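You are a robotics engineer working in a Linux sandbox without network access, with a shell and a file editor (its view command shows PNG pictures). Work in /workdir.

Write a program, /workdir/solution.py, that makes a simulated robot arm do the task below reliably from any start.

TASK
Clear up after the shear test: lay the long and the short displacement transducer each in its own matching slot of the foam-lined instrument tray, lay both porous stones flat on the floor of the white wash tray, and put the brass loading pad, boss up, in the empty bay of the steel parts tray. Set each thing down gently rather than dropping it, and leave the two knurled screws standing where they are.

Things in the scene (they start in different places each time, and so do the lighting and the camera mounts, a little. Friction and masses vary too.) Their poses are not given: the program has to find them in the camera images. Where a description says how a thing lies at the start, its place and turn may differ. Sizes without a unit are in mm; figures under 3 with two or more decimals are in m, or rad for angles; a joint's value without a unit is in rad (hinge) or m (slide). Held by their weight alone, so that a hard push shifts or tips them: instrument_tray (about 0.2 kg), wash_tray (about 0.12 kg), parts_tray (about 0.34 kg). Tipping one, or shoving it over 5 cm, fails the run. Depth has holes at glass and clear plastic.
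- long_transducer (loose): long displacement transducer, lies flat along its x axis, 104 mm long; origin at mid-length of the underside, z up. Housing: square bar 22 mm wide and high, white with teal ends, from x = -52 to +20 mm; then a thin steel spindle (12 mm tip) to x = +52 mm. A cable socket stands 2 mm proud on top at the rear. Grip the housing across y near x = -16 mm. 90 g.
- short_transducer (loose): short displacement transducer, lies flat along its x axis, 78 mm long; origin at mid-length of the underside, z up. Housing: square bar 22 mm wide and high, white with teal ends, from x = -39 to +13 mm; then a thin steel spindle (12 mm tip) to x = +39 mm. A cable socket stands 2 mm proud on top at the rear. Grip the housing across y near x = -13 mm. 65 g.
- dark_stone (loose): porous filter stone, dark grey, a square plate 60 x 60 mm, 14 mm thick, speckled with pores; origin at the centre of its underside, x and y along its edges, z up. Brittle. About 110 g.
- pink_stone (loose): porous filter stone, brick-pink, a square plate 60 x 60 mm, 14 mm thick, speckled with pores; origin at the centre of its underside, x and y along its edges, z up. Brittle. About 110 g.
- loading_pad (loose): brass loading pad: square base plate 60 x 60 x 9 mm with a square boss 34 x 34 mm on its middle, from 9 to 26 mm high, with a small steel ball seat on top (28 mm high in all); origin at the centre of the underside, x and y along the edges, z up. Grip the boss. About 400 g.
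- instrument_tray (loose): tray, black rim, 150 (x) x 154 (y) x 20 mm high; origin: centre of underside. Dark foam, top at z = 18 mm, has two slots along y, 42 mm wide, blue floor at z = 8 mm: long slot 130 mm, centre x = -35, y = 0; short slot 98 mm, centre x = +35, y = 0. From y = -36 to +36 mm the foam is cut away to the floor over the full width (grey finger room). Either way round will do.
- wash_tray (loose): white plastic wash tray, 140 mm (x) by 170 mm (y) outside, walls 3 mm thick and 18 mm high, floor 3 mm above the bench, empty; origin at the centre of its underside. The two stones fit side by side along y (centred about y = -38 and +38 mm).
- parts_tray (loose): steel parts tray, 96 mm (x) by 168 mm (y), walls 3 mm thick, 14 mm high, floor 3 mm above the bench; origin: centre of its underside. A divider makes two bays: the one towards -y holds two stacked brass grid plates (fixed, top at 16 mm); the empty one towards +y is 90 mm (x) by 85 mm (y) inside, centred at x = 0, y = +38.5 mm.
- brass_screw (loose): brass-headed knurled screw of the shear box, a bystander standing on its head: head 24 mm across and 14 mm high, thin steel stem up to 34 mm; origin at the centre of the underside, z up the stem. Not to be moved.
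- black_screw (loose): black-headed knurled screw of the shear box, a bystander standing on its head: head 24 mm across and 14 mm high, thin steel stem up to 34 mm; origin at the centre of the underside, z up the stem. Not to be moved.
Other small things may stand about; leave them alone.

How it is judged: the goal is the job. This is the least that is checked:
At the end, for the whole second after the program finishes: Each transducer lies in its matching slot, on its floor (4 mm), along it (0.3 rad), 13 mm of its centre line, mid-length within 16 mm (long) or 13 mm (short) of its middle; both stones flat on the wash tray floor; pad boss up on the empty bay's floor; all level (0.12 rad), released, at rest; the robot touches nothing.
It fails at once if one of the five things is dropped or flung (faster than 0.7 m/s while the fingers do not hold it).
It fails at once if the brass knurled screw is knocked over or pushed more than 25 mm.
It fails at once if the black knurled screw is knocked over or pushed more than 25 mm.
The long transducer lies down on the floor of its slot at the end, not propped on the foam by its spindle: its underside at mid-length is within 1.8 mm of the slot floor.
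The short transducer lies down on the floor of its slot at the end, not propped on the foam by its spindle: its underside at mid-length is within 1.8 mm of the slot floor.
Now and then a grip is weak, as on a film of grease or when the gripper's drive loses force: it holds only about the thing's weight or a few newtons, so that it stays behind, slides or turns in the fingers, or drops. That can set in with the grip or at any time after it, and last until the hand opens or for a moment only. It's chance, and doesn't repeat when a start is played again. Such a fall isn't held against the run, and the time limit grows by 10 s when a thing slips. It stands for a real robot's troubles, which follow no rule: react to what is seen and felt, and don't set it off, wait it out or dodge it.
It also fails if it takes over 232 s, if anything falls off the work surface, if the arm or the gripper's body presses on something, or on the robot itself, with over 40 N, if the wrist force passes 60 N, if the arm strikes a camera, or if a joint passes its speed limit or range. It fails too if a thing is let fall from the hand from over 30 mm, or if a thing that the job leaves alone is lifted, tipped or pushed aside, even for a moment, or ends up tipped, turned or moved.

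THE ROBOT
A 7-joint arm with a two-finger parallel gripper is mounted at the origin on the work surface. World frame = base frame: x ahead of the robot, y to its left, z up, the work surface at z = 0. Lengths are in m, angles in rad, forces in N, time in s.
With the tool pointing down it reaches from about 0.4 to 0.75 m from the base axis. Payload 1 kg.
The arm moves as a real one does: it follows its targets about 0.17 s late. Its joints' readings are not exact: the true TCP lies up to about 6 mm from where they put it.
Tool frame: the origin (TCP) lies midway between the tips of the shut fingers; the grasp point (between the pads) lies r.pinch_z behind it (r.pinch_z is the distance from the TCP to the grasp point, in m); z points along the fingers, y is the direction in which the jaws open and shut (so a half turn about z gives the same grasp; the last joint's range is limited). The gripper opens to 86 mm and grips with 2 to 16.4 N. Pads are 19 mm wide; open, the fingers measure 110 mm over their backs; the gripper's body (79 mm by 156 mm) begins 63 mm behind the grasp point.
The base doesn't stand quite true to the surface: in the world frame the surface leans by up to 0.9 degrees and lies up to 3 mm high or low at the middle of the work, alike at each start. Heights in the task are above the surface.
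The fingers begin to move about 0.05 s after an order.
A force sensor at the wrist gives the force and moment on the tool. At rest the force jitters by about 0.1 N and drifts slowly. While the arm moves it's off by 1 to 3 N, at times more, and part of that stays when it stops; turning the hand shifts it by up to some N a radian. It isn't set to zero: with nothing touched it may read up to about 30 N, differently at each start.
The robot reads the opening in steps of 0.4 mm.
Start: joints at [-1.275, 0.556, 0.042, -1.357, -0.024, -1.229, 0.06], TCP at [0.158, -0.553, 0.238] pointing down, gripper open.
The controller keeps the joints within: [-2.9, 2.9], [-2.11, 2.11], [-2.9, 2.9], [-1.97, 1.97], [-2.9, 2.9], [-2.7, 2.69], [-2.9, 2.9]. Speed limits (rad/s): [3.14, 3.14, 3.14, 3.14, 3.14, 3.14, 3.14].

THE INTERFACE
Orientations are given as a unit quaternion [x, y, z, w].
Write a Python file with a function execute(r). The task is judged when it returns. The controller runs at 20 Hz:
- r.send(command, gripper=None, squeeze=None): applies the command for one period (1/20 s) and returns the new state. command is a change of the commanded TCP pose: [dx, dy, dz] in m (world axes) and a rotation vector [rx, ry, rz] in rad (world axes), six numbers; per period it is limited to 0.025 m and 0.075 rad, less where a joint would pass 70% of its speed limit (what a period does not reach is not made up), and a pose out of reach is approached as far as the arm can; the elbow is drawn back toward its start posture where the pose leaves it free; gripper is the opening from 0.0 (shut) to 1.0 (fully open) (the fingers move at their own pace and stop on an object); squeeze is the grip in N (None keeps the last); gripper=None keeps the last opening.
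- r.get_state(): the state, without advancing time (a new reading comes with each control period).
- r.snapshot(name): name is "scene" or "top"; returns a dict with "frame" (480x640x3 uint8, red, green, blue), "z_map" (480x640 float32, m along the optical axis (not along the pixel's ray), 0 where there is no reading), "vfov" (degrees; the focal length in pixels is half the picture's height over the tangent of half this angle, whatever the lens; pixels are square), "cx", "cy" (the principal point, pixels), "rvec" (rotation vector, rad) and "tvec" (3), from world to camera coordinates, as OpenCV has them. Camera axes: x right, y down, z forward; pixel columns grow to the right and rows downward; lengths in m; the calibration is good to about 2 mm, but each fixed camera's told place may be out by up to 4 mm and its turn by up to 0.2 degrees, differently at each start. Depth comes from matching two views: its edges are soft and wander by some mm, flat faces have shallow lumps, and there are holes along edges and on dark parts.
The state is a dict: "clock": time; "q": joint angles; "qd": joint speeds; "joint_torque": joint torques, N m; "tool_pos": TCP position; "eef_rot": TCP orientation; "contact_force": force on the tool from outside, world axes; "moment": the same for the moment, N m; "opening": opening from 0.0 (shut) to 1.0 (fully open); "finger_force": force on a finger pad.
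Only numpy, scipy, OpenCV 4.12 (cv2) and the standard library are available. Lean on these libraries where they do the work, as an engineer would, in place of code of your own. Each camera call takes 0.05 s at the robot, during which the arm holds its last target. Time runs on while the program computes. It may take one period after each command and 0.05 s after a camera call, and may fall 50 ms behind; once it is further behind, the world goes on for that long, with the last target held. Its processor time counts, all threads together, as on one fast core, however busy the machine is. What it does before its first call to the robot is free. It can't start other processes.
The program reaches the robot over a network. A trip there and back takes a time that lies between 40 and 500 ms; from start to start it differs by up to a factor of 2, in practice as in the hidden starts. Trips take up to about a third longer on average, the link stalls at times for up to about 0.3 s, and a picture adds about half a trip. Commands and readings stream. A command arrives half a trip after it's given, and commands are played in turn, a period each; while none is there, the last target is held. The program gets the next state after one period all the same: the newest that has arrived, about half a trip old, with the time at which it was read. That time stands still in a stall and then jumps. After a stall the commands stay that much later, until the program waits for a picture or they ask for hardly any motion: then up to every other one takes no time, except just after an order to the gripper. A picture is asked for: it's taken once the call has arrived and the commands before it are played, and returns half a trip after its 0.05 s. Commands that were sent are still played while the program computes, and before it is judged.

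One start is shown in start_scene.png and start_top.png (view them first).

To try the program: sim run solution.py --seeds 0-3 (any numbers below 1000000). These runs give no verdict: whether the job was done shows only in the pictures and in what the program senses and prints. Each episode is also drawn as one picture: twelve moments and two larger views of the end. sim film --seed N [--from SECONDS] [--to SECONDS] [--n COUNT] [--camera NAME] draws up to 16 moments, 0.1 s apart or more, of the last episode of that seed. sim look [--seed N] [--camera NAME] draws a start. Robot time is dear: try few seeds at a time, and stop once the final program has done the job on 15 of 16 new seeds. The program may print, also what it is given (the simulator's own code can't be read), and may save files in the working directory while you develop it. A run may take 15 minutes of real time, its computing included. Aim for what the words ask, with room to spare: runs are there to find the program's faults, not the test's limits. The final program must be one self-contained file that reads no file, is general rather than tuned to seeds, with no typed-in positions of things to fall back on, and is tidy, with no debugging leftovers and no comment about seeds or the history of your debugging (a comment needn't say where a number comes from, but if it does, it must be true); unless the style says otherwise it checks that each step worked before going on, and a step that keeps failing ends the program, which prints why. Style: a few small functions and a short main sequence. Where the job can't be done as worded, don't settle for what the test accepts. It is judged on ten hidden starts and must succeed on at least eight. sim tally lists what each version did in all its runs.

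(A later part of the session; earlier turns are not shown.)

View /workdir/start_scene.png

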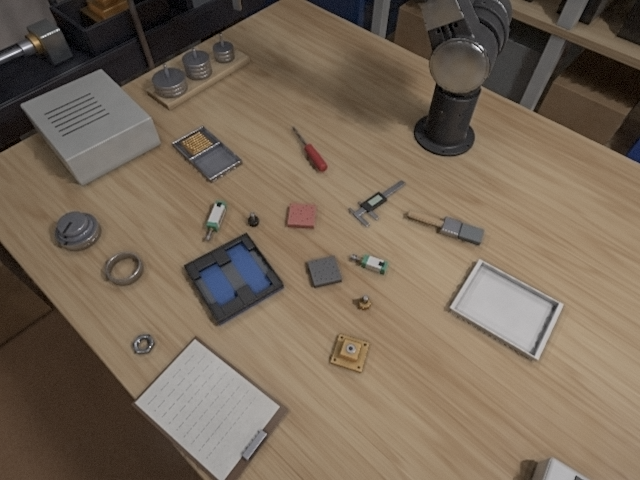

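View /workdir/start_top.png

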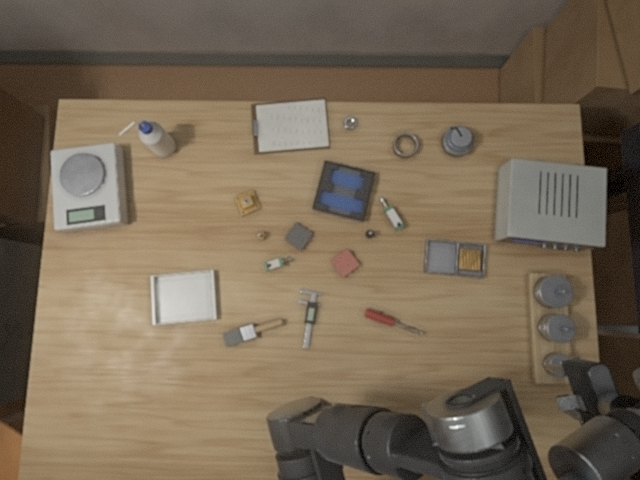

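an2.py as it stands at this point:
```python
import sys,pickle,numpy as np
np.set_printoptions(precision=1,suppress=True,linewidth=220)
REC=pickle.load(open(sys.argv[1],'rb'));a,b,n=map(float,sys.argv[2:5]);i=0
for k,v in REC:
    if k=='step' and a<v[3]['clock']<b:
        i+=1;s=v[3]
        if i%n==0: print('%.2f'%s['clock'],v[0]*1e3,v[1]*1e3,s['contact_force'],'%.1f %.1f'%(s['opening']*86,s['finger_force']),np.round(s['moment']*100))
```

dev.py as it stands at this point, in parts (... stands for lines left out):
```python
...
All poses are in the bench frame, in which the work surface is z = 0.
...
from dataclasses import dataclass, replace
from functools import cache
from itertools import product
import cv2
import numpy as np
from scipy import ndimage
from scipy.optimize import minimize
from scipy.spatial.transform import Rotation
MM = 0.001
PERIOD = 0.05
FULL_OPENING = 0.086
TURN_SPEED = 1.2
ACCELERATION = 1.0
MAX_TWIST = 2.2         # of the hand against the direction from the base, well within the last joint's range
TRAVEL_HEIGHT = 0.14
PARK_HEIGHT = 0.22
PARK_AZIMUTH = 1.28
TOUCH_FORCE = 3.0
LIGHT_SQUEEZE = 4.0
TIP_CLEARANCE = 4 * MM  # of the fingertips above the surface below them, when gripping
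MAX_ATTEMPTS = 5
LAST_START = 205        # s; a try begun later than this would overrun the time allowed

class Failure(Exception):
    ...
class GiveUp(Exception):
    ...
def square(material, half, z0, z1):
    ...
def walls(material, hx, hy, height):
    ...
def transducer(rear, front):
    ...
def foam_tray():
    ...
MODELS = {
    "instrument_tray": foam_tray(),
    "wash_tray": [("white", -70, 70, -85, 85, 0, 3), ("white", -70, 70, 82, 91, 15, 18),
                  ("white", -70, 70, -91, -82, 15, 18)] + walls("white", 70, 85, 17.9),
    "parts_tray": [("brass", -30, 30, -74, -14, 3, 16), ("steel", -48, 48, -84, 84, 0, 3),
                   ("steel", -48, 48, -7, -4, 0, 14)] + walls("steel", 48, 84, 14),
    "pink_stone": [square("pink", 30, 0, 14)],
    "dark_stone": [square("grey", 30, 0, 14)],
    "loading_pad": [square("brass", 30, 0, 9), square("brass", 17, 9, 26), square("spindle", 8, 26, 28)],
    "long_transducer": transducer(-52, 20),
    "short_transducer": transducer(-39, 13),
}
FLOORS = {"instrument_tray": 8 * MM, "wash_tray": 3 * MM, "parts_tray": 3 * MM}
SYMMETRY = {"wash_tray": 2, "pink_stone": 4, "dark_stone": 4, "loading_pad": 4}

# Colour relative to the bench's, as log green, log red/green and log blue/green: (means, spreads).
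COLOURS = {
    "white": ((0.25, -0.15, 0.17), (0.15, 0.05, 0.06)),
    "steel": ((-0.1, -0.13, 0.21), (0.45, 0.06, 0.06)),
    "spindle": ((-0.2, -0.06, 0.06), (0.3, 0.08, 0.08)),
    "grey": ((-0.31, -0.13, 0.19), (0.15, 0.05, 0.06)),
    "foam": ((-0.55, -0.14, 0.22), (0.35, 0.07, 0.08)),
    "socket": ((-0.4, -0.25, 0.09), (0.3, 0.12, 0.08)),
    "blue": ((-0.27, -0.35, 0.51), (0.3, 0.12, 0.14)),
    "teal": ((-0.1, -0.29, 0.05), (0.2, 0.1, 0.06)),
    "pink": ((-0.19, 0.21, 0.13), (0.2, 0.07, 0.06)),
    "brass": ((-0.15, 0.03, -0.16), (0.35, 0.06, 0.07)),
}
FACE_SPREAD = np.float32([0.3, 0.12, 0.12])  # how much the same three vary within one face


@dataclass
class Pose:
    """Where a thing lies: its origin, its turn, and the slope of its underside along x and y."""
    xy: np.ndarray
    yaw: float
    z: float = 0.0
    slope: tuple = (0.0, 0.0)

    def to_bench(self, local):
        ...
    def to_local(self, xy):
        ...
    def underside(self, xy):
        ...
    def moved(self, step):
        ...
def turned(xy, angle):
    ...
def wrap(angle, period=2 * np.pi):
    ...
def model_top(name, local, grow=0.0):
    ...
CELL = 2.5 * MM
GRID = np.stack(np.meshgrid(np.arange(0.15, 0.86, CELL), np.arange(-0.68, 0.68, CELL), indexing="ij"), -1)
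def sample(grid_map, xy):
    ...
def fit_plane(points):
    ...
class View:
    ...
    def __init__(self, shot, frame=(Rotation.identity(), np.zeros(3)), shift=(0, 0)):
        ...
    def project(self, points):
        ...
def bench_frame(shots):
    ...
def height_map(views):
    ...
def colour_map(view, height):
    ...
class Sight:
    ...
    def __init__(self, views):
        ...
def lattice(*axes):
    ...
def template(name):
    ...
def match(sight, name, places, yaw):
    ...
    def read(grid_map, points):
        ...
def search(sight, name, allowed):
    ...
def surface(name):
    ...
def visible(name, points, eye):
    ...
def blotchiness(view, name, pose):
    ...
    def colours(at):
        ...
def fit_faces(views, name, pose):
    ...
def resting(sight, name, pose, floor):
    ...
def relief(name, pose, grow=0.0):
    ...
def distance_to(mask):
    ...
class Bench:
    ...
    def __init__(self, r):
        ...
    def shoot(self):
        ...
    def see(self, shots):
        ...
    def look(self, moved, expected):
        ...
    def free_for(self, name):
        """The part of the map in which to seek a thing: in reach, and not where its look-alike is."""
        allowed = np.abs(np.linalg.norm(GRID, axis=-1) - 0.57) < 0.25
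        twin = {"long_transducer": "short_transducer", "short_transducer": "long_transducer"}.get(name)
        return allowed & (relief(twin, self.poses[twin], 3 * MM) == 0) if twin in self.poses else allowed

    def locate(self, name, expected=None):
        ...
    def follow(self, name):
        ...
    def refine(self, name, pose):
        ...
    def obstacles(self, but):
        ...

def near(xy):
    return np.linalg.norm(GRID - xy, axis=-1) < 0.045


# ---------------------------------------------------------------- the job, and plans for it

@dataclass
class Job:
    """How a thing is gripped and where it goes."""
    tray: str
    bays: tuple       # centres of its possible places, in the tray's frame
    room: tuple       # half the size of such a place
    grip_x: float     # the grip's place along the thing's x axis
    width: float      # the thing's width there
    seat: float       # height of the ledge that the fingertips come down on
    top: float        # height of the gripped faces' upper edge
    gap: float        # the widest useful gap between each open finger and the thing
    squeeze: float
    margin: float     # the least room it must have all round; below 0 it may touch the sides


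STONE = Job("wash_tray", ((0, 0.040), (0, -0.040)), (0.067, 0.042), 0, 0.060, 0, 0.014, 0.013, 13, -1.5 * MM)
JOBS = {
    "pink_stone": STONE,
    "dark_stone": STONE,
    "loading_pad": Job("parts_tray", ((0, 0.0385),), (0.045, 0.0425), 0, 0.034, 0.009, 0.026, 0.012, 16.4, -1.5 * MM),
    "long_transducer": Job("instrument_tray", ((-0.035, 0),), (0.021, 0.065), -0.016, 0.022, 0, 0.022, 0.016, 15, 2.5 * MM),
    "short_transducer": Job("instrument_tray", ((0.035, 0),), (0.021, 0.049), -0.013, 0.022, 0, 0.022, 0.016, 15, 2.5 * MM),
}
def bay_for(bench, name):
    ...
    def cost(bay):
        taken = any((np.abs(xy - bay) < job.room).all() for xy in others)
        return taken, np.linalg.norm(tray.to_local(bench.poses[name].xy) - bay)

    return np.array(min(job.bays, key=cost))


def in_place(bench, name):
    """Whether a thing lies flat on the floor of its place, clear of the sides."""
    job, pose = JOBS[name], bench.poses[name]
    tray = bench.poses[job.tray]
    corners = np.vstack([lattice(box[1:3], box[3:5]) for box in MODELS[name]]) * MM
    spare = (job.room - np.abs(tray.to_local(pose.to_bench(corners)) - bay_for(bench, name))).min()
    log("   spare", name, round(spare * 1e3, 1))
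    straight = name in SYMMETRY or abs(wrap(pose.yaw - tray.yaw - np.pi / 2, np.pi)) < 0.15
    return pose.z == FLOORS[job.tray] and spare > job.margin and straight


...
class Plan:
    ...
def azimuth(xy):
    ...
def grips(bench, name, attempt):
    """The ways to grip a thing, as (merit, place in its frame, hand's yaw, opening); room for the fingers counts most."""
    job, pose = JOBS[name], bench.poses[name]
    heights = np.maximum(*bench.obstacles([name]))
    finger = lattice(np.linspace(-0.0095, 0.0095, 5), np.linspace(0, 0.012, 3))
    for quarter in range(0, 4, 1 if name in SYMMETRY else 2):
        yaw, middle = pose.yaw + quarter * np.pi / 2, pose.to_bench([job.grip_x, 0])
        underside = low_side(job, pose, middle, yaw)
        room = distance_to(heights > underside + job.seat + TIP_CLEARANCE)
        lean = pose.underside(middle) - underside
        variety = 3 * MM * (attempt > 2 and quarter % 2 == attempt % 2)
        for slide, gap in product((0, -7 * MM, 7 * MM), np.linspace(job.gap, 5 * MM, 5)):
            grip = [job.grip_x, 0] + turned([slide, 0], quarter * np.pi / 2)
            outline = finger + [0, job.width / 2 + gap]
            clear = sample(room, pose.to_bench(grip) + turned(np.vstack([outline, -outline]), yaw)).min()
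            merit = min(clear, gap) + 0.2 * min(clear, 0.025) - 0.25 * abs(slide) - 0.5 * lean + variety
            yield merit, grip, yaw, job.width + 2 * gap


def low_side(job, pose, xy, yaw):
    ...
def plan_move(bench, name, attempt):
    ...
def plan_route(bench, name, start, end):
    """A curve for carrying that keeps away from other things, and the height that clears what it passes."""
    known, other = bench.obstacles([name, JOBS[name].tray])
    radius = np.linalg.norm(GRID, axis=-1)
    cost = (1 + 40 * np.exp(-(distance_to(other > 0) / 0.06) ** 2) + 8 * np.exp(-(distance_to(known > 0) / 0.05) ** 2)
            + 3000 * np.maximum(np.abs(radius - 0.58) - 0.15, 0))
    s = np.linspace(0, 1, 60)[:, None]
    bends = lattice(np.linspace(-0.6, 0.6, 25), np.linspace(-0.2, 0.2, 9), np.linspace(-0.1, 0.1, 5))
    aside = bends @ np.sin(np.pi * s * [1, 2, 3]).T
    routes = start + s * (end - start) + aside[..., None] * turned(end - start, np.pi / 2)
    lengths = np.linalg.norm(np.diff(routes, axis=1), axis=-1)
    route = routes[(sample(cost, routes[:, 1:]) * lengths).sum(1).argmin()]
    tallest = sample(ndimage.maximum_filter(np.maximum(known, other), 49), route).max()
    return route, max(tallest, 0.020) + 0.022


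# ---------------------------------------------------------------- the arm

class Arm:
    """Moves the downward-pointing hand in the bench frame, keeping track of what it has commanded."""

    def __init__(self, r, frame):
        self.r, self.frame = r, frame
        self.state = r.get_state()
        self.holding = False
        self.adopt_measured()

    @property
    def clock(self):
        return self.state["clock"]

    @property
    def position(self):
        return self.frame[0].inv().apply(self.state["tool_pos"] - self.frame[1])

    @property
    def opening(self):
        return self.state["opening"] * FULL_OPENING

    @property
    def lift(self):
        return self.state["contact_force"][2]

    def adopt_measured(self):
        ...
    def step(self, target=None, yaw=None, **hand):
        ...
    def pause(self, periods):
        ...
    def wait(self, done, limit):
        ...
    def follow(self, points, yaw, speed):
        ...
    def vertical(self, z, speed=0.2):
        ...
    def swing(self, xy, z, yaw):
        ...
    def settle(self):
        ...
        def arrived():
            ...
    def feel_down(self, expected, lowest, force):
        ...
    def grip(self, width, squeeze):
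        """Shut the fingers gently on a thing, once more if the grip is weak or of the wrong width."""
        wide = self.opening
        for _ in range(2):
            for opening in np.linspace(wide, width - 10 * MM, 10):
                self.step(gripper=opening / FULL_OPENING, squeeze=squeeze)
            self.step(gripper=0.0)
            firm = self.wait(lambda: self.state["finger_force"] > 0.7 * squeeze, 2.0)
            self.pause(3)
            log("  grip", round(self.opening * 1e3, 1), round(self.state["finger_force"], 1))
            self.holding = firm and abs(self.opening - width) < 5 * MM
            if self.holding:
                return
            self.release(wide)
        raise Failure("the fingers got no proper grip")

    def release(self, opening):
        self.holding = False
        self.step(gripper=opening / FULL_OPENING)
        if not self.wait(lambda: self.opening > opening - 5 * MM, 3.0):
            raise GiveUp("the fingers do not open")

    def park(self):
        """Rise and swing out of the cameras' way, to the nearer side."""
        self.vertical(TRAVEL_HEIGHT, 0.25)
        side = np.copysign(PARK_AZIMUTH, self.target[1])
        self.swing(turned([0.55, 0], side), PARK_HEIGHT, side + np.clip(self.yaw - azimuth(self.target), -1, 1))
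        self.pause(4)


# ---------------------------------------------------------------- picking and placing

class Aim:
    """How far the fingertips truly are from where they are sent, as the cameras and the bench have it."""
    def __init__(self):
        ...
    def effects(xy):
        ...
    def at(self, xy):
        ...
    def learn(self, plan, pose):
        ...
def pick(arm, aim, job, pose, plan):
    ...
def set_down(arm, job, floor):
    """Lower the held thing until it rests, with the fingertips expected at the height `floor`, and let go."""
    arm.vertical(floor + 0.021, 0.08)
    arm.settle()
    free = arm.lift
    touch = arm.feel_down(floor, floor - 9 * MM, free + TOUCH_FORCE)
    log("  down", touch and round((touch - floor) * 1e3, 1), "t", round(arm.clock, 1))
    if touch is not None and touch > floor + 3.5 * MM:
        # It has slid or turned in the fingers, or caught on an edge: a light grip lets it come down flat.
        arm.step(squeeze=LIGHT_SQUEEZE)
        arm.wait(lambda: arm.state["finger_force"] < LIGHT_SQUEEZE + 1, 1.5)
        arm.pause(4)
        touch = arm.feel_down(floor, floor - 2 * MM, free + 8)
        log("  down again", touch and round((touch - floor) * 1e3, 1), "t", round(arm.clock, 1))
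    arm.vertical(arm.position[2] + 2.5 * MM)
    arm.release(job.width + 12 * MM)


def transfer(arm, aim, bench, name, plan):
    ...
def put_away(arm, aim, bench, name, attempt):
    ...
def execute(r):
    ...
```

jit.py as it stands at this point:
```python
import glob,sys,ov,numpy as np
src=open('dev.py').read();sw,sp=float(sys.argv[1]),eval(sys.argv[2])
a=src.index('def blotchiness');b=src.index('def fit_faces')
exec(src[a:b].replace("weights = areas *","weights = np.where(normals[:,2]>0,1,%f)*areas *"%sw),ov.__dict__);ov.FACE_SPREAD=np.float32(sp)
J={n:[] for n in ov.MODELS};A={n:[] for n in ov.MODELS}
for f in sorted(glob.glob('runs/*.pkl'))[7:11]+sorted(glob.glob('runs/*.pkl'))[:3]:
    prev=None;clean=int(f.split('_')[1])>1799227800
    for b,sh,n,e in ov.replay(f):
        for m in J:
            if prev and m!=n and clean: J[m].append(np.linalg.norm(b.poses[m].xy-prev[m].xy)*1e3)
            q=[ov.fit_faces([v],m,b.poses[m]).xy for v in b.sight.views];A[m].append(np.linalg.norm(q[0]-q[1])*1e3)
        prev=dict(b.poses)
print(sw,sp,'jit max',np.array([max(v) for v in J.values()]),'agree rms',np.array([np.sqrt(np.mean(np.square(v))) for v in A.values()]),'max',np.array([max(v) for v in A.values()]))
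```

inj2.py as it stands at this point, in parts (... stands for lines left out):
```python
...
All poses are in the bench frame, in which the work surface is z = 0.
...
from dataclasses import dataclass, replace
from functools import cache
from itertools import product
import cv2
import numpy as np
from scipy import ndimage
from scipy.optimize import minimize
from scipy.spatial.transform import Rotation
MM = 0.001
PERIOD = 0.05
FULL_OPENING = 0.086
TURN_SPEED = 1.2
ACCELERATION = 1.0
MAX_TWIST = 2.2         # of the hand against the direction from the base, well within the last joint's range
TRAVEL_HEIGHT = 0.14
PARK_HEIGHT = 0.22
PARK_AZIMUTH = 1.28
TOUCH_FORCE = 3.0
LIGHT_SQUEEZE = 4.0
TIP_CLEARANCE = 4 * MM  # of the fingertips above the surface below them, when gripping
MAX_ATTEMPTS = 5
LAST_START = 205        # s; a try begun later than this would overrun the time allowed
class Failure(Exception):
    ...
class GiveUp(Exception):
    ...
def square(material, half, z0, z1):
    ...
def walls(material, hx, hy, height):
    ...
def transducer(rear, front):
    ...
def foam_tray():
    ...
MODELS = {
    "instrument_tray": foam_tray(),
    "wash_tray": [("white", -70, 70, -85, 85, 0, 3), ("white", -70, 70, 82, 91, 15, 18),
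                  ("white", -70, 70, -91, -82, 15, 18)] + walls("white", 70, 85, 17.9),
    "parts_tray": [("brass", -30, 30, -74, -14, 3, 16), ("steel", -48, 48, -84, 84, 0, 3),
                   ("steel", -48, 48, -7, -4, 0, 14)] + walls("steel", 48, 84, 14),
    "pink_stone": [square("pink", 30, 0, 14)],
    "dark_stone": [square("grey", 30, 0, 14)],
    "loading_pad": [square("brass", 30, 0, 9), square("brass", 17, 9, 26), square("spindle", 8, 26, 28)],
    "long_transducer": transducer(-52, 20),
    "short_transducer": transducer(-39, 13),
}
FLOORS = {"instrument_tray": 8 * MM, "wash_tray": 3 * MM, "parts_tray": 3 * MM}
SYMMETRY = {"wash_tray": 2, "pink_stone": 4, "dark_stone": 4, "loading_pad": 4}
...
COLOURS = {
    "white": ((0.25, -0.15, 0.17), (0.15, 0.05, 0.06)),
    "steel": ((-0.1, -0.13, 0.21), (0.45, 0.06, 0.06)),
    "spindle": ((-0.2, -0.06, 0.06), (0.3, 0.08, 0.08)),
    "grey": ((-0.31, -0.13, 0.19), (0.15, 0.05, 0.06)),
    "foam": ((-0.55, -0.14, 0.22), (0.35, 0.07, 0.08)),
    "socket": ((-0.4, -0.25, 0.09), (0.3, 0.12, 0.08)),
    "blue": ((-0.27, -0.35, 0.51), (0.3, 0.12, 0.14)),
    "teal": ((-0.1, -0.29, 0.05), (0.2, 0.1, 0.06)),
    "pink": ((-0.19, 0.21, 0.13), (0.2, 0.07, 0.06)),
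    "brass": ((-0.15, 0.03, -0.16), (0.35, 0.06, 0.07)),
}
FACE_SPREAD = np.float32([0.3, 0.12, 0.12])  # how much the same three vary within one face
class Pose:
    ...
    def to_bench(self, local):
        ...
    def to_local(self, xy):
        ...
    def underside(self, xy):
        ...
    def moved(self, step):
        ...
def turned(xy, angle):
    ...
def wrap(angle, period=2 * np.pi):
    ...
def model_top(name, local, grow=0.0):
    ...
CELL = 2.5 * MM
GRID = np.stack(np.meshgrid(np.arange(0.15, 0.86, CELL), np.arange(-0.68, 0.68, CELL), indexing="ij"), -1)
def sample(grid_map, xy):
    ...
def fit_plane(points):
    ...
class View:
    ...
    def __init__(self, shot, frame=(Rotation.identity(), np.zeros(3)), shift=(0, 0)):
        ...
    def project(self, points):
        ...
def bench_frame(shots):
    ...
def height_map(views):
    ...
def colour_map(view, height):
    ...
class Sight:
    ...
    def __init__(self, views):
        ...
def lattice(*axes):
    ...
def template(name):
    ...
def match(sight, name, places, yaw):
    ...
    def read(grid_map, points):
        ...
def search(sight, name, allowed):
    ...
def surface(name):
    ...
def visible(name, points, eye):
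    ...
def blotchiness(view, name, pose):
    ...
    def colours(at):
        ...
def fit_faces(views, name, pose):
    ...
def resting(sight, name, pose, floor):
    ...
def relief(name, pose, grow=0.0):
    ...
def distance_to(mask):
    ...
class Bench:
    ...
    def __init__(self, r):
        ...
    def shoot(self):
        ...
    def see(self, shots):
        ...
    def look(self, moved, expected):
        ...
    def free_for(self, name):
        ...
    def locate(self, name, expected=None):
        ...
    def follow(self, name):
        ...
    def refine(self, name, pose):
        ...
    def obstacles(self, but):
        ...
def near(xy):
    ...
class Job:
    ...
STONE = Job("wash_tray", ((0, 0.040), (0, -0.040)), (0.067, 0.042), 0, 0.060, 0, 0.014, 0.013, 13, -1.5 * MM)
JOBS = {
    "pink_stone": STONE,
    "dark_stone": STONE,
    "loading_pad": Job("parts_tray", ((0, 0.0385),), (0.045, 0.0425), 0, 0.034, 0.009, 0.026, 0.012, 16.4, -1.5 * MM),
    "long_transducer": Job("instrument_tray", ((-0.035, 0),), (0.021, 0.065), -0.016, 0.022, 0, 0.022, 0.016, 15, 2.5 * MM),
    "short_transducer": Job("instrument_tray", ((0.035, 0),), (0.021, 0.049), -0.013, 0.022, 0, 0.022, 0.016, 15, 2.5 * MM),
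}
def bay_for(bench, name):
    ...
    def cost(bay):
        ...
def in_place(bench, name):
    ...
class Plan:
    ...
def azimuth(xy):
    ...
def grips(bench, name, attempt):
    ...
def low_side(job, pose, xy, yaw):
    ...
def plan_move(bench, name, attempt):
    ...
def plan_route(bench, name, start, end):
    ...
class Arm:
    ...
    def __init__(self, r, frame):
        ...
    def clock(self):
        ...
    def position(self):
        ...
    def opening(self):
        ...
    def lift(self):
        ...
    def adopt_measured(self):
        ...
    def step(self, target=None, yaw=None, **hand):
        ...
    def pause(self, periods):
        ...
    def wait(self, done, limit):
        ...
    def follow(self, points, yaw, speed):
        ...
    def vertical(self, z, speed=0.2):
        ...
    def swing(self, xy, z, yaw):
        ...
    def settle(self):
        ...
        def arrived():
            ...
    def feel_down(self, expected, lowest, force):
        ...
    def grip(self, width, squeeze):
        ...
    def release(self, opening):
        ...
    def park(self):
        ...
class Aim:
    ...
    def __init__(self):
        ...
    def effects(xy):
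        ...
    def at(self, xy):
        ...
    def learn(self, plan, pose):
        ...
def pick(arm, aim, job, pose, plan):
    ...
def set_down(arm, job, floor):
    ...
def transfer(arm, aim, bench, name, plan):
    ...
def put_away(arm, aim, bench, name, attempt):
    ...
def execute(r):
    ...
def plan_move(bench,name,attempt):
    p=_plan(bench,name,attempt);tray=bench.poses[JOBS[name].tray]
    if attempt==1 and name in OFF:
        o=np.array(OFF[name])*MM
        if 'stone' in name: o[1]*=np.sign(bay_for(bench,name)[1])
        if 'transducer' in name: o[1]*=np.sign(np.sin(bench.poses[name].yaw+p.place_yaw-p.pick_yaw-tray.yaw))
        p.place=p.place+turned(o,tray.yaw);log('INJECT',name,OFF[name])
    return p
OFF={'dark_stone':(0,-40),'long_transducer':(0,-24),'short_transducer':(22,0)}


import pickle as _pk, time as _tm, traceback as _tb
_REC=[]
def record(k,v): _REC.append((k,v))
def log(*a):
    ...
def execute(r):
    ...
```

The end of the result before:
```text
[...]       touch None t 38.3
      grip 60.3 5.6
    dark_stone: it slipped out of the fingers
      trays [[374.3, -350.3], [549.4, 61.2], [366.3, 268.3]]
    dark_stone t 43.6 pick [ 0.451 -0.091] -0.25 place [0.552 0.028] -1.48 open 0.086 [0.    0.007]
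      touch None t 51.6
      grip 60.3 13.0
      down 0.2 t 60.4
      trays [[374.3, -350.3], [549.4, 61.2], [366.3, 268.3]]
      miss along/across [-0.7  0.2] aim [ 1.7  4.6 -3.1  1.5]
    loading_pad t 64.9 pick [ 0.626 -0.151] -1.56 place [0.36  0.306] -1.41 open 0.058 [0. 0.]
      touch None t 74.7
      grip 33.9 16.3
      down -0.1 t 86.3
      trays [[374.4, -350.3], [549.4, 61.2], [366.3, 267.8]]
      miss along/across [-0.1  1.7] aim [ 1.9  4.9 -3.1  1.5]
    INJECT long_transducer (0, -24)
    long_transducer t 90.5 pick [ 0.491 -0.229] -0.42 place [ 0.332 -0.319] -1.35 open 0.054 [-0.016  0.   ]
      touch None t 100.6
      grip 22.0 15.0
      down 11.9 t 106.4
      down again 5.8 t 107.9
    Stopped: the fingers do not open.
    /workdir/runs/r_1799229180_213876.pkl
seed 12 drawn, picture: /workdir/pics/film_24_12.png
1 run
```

```bash
cd /workdir; python3 an2.py runs/r_1799229180_213876.pkl 106 113 4; python3 an2.py runs/r_1799229180_213876.pkl 38.6 41 2; python3 ov.py runs/r_1799228947_210635.pkl
```

View /workdir/a.png

```text
106.13 [ 330.3 -325.2   21.7] [ 330.2 -325.4   27.6] [ 4.6 15.9 -4.5] 22.0 15.0 [-69.  34.  60.]
106.37 [ 330.3 -325.2   20. ] [ 330.2 -325.4   25. ] [ 4.2 16.3 -4.7] 22.0 15.0 [-70.  34.  61.]
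106.56 [ 330.3 -325.2   19. ] [ 330.2 -325.8   23.4] [ 3.9 16.5  1. ] 22.0 15.0 [-39.  48.  64.]
106.74 [ 330.3 -325.2   19. ] [ 330.2 -326.2   22.5] [ 4.1 15.7  1.3] 22.0 15.0 [-48.  45.  63.]
106.97 [ 330.3 -325.2   19. ] [ 330.5 -326.5   20.8] [ 4.4 15.8 -2.6] 22.0 4.0 [-75.  35.  60.]
107.14 [ 330.3 -325.2   19. ] [ 330.3 -325.7   19.1] [ 4.7 15.4 -2.9] 22.0 4.0 [-76.  29.  60.]
107.36 [ 330.3 -325.2   15. ] [ 330.4 -325.7   19.1] [ 4.8 15.2 -2.5] 22.0 4.0 [-77.  29.  60.]
107.57 [ 330.3 -325.2   13.5] [ 330.2 -325.5   19. ] [ 4.7 15.1 -2.7] 22.0 4.0 [-76.  30.  60.]
107.73 [ 330.3 -325.2   13.5] [ 330.2 -325.5   19. ] [ 4.8 15.2 -2.4] 22.0 4.0 [-73.  28.  59.]
107.96 [ 330.3 -325.2   15.3] [ 330.3 -325.8   16.6] [ 4.3 16.4  4.7] 22.0 4.0 [-59.  36.  62.]
108.14 [ 330.3 -325.2   20.7] [ 330.3 -325.9   15. ] [ 4.4 16.3  4.7] 22.0 4.0 [-62.  38.  62.]
108.31 [ 330.3 -325.2   20.7] [ 330.3 -325.9   14.8] [ 4.3 16.1  4.8] 22.0 4.0 [-61.  38.  60.]
108.44 [ 330.3 -325.2   20.7] [ 330.3 -325.9   14.8] [ 4.3 16.2  5. ] 22.0 4.0 [-60.  37.  60.]
108.73 [ 330.3 -325.2   20.7] [ 328.2 -322.2   14.7] [ 3.3 15.2 -6.3] 25.6 4.0 [-76.  46.  58.]
108.94 [ 330.3 -325.2   20.7] [ 328.9 -322.8   17.6] [ 4.3 16.1 -6.7] 25.6 4.0 [-64.  40.  62.]
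109.10 [ 330.3 -325.2   20.7] [ 329.  -323.7   19.3] [ 4.4 15.8 -6.2] 25.6 4.0 [-64.  39.  62.]
109.24 [ 330.3 -325.2   20.7] [ 329.  -323.9   19.9] [ 4.6 16.  -6.6] 25.6 4.0 [-64.  41.  61.]
109.56 [ 330.3 -325.2   20.7] [ 329.6 -324.8   20.5] [ 4.9 16.1 -6.6] 25.6 4.0 [-66.  41.  61.]
109.75 [ 330.3 -325.2   20.7] [ 329.9 -325.1   20.7] [ 4.4 16.1 -6.3] 25.6 4.0 [-65.  40.  62.]
109.95 [ 330.3 -325.2   20.7] [ 330.1 -325.3   20.7] [ 4.5 16.1 -6.5] 25.6 4.0 [-65.  42.  61.]
110.09 [ 330.3 -325.2   20.7] [ 330.1 -325.3   20.7] [ 4.4 15.9 -6.6] 25.6 4.0 [-65.  41.  60.]
110.37 [ 330.3 -325.2   20.7] [ 330.1 -325.3   20.7] [ 4.3 16.1 -6.4] 25.6 4.0 [-65.  42.  61.]
110.47 [ 330.3 -325.2   20.7] [ 330.1 -325.3   20.7] [ 4.5 15.9 -6.6] 25.6 4.0 [-65.  42.  61.]
110.72 [ 330.3 -325.2   20.7] [ 330.1 -325.3   20.7] [ 4.3 15.9 -6.6] 25.6 4.0 [-64.  42.  61.]
110.97 [ 330.3 -325.2   20.7] [ 330.1 -325.3   20.7] [ 4.4 15.9 -6.5] 25.6 4.0 [-65.  41.  60.]
111.13 [ 330.3 -325.2   20.7] [ 330.1 -325.3   20.7] [ 4.3 16.2 -6.5] 25.6 4.0 [-64.  41.  60.]
38.74 [ 460.1 -102.2    4.6] [ 459.9 -102.3    4.6] [ 4.7 15.7 -3.6] 85.9 0.0 [-80.  28.  19.]
38.83 [ 460.1 -102.2    4.6] [ 459.9 -102.4    4.6] [ 4.5 15.7 -3.7] 85.9 0.0 [-79.  28.  18.]
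38.93 [ 460.1 -102.2    4.6] [ 459.9 -102.4    4.6] [ 4.5 15.6 -3.5] 85.5 0.0 [-80.  28.  19.]
39.03 [ 460.1 -102.2    4.6] [ 459.9 -102.4    4.6] [ 4.6 15.6 -3.6] 79.4 0.0 [-80.  28.  19.]
39.11 [ 460.1 -102.2    4.6] [ 459.9 -102.4    4.6] [ 4.5 15.6 -3.5] 73.6 0.0 [-79.  27.  19.]
39.21 [ 460.1 -102.2    4.6] [ 459.9 -102.4    4.6] [ 4.4 15.6 -3.5] 65.7 0.0 [-79.  28.  19.]
39.32 [ 460.1 -102.2    4.6] [ 459.9 -102.5    4.6] [ 4.6 15.4 -3.6] 60.3 13.0 [-81.  27.  19.]
39.42 [ 460.1 -102.2    4.6] [ 459.9 -102.5    4.6] [ 4.5 15.5 -3.4] 60.3 13.0 [-83.  29.  19.]
39.56 [ 460.1 -102.2    5. ] [ 459.9 -102.5    4.6] [ 4.5 15.5 -3.5] 60.3 5.1 [-84.  29.  18.]
39.63 [ 460.1 -102.2    8. ] [ 459.9 -102.5    4.6] [ 4.6 15.4 -3.4] 60.3 5.0 [-85.  28.  20.]
39.73 [ 460.1 -102.2   13.3] [ 459.9 -102.5    4.6] [ 4.5 15.4 -3.4] 60.3 5.0 [-85.  28.  19.]
39.81 [ 460.1 -102.2   20.1] [ 459.9 -102.5    4.6] [ 4.5 15.4 -3.5] 60.3 5.0 [-84.  29.  19.]
39.95 [ 460.1 -102.2   27.4] [ 459.9 -102.5    4.6] [ 4.6 15.3 -3.5] 60.3 5.0 [-84.  28.  19.]
40.05 [ 460.1 -102.2   34.6] [ 459.9 -102.5    4.6] [ 4.5 15.4 -3.6] 60.3 5.0 [-84.  29.  19.]
40.16 [ 460.1 -102.2   40.7] [ 459.9 -102.5    4.6] [ 4.5 15.3 -3.5] 60.3 5.0 [-84.  29.  19.]
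40.22 [ 460.1 -102.2   45. ] [ 459.9 -102.5    4.6] [ 4.7 15.3 -4.1] 60.3 5.0 [-86.  24.  19.]
40.27 [ 460.1 -102.2   46.6] [ 459.2 -101.9    4.7] [ 4.5 15.2 -4.3] 60.3 5.0 [-85.  20.  19.]
40.38 [ 459.6 -100.    46.6] [ 456.9 -100.2    7.1] [ 4.4 15.4 -5.3] 60.3 5.0 [-81.  33.  19.]
40.56 [458.1 -93.7  46.6] [ 456.  -102.    21.2] [ 4.6 15.3 -3.7] 23.8 0.0 [-83.  31.  20.]
40.66 [456.  -83.9  46.6] [ 457.9 -101.7   29.4] [ 4.9 15.7 -3.7] 3.2 0.0 [-81.  27.  19.]
40.74 [455.  -77.8  47.7] [ 458.9 -101.9   35.5] [ 4.6 15.7 -4.2] 0.4 0.0 [-81.  30.  18.]
40.84 [455.  -77.8  55.2] [ 459.4 -102.    41.2] [ 4.7 16.  -4. ] 0.4 0.0 [-83.  29.  19.]
40.94 [455.  -77.8  68.3] [ 459.7 -102.1   44.7] [ 4.6 15.9 -3.7] 0.4 0.0 [-83.  28.  20.]
pink_stone [-1.1  2.8] 9.7 False [[607.7, 55.2], [334.4, -285.5], [470.7, 470.9]]
pink_stone [-1.  -0.3] 3.0 True [[607.6, 55.2], [333.5, -285.0], [470.7, 470.9]]
dark_stone [ 0.5 -2.2] 3.0 True [[607.6, 55.2], [332.8, -285.3], [470.7, 470.9]]
loading_pad [-4.4 -1.2] 8.5 False [[607.6, 55.0], [332.8, -285.3], [470.8, 470.1]]
loading_pad [-4.4 -5.4] 3.0 True [[607.6, 55.0], [332.8, -285.3], [470.6, 470.8]]
long_transducer [ -3.5 -16.2] 8.0 True [[607.6, 54.9], [332.9, -285.3], [470.6, 470.8]]
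short_transducer [ -3.3 -13.5] 8.0 False [[607.6, 55.0], [332.9, -285.3], [470.6, 470.8]]
short_transducer [ -2.3 -12.5] 8.0 True [[607.6, 54.9], [332.9, -285.3], [470.6, 470.8]]
```

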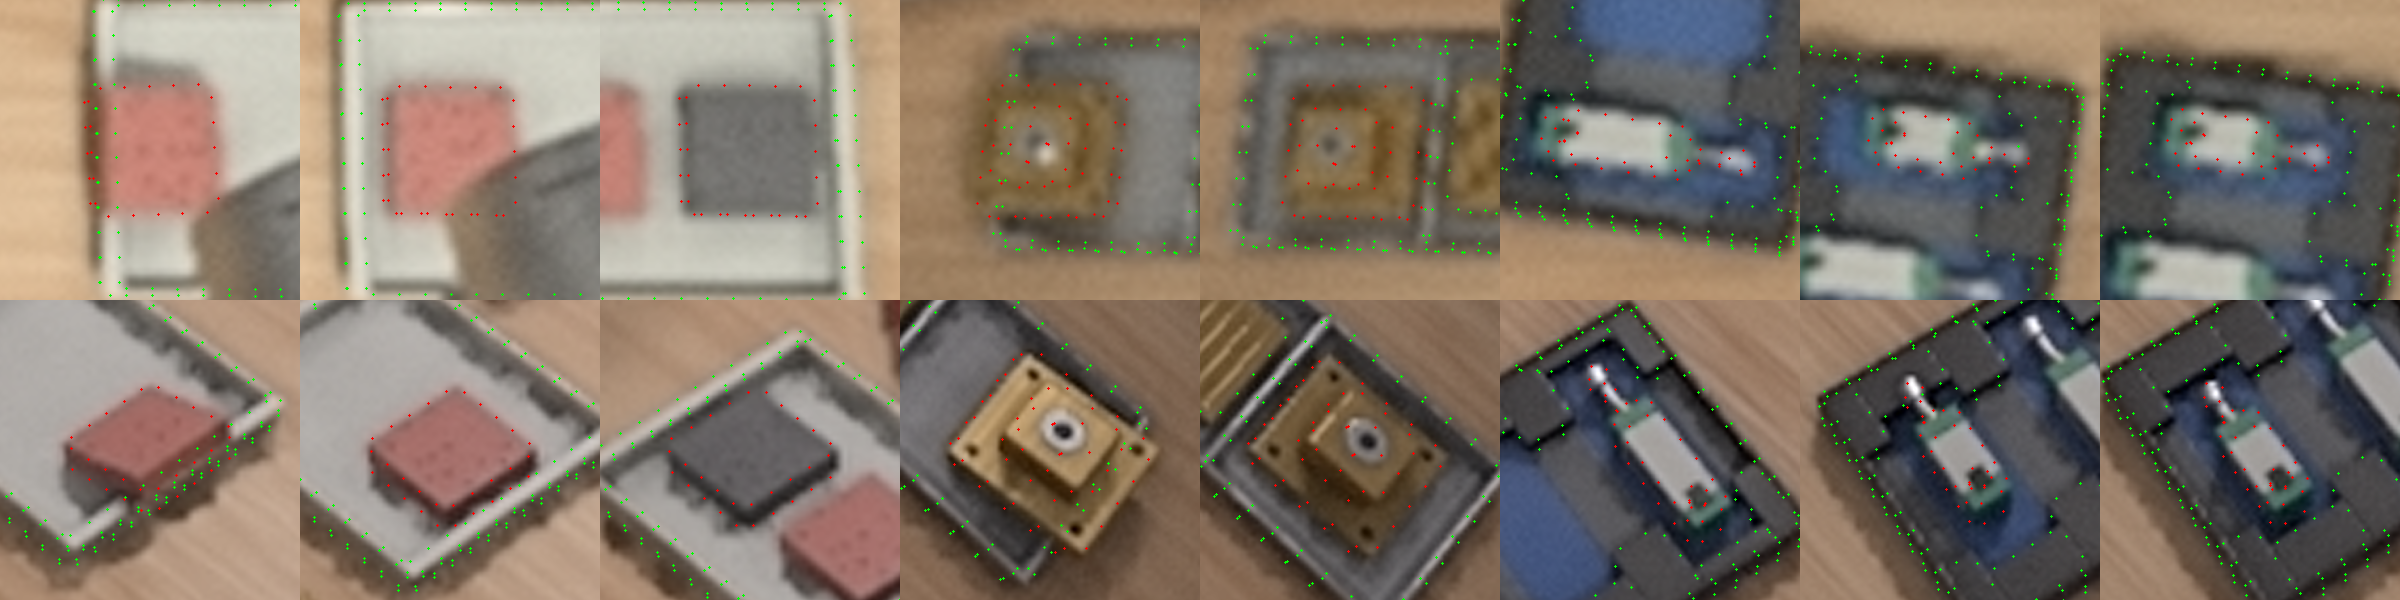

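```bash
cd /workdir; python3 - <<'E'
s=open('dev.py').read()
def rep(a,b):
    global s
    assert a in s,a
    s=s.replace(a,b)
rep("PARK_AZIMUTH = 1.28","PARK_AZIMUTH = 1.55")
rep('''            firm = self.wait(lambda: self.state["finger_force"] > 0.7 * squeeze, 2.0)
            self.pause(3)''','''            self.wait(lambda: self.finger_force > 0.7 * squeeze, 2.0)
            self.pause(3)''')
rep("self.holding = firm and abs","self.holding = self.finger_force > 0.7 * squeeze and abs")
rep('arm.state["finger_force"] < LIGHT','arm.finger_force < LIGHT')
rep('''    @property
    def lift(self):''','''    @property
    def finger_force(self):
        return self.state["finger_force"]

    @property
    def lift(self):''')
a=s.index('    def release(');b=s.index('    def park(')
s=s[:a]+'''    def release(self, opening):
        """Open the fingers; if something stops them, they ease off so as not to lift it by their backs."""
        self.holding, shut = False, self.opening
        self.step(gripper=opening / FULL_OPENING)
        if not self.wait(lambda: self.opening > opening - 3 * MM, 2.0):
            if self.opening < shut + MM:
                self.vertical(self.position[2] + 8 * MM)
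                if not self.wait(lambda: self.opening > shut + MM, 2.0):
                    raise GiveUp("the fingers do not open")
            self.step(gripper=(self.opening + shut) / 2 / FULL_OPENING)
            self.pause(6)

'''+s[b:]
rep("-0.016, 0.022","-0.014, 0.022");rep("-0.013, 0.022","-0.012, 0.022")
rep('''            outline = finger''','''            if grip[0] < -0.015:  # further back, the fingers would meet the foam
                continue
            outline = finger''')
a=s.index('def in_place');b=s.index('@dataclass\nclass Plan')
s=s[:a]+'''def spare_room(bench, name):
    """The least distance from a thing to the sides of its place; below 0 it reaches past them."""
    job = JOBS[name]
    corners = bench.poses[name].to_bench(np.vstack([lattice(box[1:3], box[3:5]) for box in MODELS[name]]) * MM)
    return (job.room - np.abs(bench.poses[job.tray].to_local(corners) - bay_for(bench, name))).min()


def in_place(bench, name):
    """Whether a thing lies flat on the floor of its place, and a transducer along it."""
    job, pose = JOBS[name], bench.poses[name]
    straight = name not in TWINS or abs(wrap(pose.yaw - bench.poses[job.tray].yaw - np.pi / 2, np.pi)) < 0.15
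    return pose.z == FLOORS[job.tray] and spare_room(bench, name) > job.margin and straight


def socket_up(bench, name):
    """Whether a transducer shows its dark socket on top, as it does unless it has rolled over."""
    x0, x1 = next(box[1:3] for box in MODELS[name] if box[0] == "socket")
    spots = bench.poses[name].to_bench(lattice(np.linspace(x0 + 4, x1 - 2, 4), [-2, 0, 2]) * MM)
    return sample(bench.sight.misfit["white"], spots).mean()


'''+s[b:]
rep('''        twin = {"long_transducer": "short_transducer", "short_transducer": "long_transducer"}.get(name)''','''        twin = TWINS.get(name)''')
rep("SYMMETRY = {",'TWINS = {"long_transducer": "short_transducer", "short_transducer": "long_transducer"}\nSYMMETRY = {')
open('dev.py','w').write(s)
E
cat > sock.py <<'E'
import glob,ov,numpy as np
from dataclasses import replace
A=[];B=[]
for f in sorted(glob.glob('runs/*.pkl'))[3:11]:
    for b,sh,n,e in ov.replay(f):
        for m in ov.TWINS:
            A.append(ov.socket_up(b,m));p=b.poses[m];b.poses[m]=replace(p,xy=p.to_bench([.016,0]));B.append(ov.socket_up(b,m));b.poses[m]=p
print(np.percentile(A,[0,5,50,100]).round(2).tolist(),np.percentile(B,[0,50,95,100]).round(2).tolist())
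E
OMP_NUM_THREADS=1 python3 sock.py &
(cat dev.py inject.py; echo "OFF={'dark_stone':(0,-40),'long_transducer':(0,-24),'short_transducer':(22,0)}"; cat hooks.py) > inj2.py; sim run inj2.py --seeds 12; wait
```

```text
[0.48, 0.56, 0.74, 0.85] [0.0, 0.05, 0.14, 0.19]
seed 12: ran (216.35 s, 5.44 s of it while the program computed)
  peaks (forces smoothed over 0.04 s; joint_speed as a share of its limit): {'wrist_N': 33.89, 'joint_speed': 0.42}
  printed:
    pink_stone t 2.7 pick [0.552 0.228] 0.28 place [0.546 0.101] 1.67 open 0.086 [0. 0.]
      settle short [-0.1 -3.7  3. ] [ 0.35  0.82  0.13 -1.55 -0.14 -0.76  0.25]
      touch 0.6 t 13.7
      grip 60.3 13.0
      down 0.1 t 24.9
      trays [[374.4, -350.3], [549.5, 61.2], [366.3, 268.2]]
      miss along/across [ 2.2 -1.2] aim [ 1.7  3.2 -3.2  1.4]
    INJECT dark_stone (0, -40)
    dark_stone t 29.5 pick [ 0.459 -0.097] -0.26 place [0.549 0.061] -1.48 open 0.086 [0. 0.]
      touch None t 39.1
      grip 60.3 13.0
      down 14.1 t 45.4
      down again 7.4 t 47.0
      trays [[374.4, -350.3], [549.5, 61.3], [366.3, 268.2]]
    dark_stone t 51.9 pick [0.549 0.06 ] -1.44 place [0.553 0.021] -1.48 open 0.086 [0. 0.]
      touch None t 62.4
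      grip 60.3 12.9
      down 8.4 t 68.1
      down again None t 70.9
      trays [[374.4, -350.3], [549.5, 61.3], [366.3, 268.2]]
      miss along/across [-3.6  0.5] aim [ 1.7  4.6 -3.2  1.5]
    loading_pad t 75.8 pick [ 0.626 -0.151] -1.56 place [0.36  0.306] -1.41 open 0.058 [0. 0.]
      touch None t 85.8
      grip 34.3 16.3
      down -0.2 t 97.1
      trays [[374.4, -350.4], [549.5, 61.2], [366.2, 267.9]]
      miss along/across [0.  1.7] aim [ 1.9  4.8 -3.2  1.5]
    INJECT long_transducer (0, -24)
    long_transducer t 101.7 pick [ 0.493 -0.23 ] -0.42 place [ 0.332 -0.321] -1.35 open 0.054 [-0.014  0.   ]
      touch None t 112.7
      grip 22.0 15.0
      down 11.9 t 118.7
      down again 5.3 t 120.2
      trays [[376.2, -352.2], [549.5, 61.2], [366.2, 267.9]]
      miss along/across [3.1 0.2] aim [ 2.2  5.1 -3.2  1.3]
    long_transducer t 125.7 pick [ 0.333 -0.324] -1.33 place [ 0.345 -0.374] -1.35 open 0.054 [-0.014  0.   ]
      touch 10.3 t 133.8
      grip 22.0 15.0
      down 10.8 t 141.5
      down again None t 143.8
      trays [[376.1, -352.1], [549.5, 61.2], [366.2, 267.9]]
      miss along/across [0.7 0.8] aim [ 1.8  4.1 -3.   1.4]
    long_transducer t 147.4 pick [ 0.346 -0.374] -1.35 place [ 0.339 -0.346] -1.35 open 0.038 [-0.014  0.   ]
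      touch None t 155.7
      grip 22.0 15.0
      down -0.2 t 162.6
      trays [[376.2, -352.2], [549.5, 61.2], [366.2, 267.9]]
      miss along/across [-1.  1.] aim [ 1.9  4.1 -3.   1.6]
    INJECT short_transducer (22, 0)
    short_transducer t 166.4 pick [0.63  0.305] -1.27 place [ 0.429 -0.328] -1.35 open 0.054 [-0.012  0.   ]
      touch None t 177.4
      grip 22.0 15.0
      down 10.0 t 187.3
      down again 8.0 t 189.0
      trays [[379.0, -351.4], [549.5, 61.2], [366.2, 267.9]]
    short_transducer t 192.9 pick [ 0.433 -0.331] -1.33 place [ 0.411 -0.332] -1.36 open 0.054 [-0.012  0.   ]
      touch None t 202.8
      grip 24.9 14.9
      down 3.5 t 208.9
      trays [[353.5, -353.4], [549.5, 61.2], [366.2, 267.9]]
    Stopped: no time is left for the short_transducer.
    /workdir/runs/r_1799229689_213876.pkl
seed 12 drawn, picture: /workdir/pics/film_25_12.png
1 run
```

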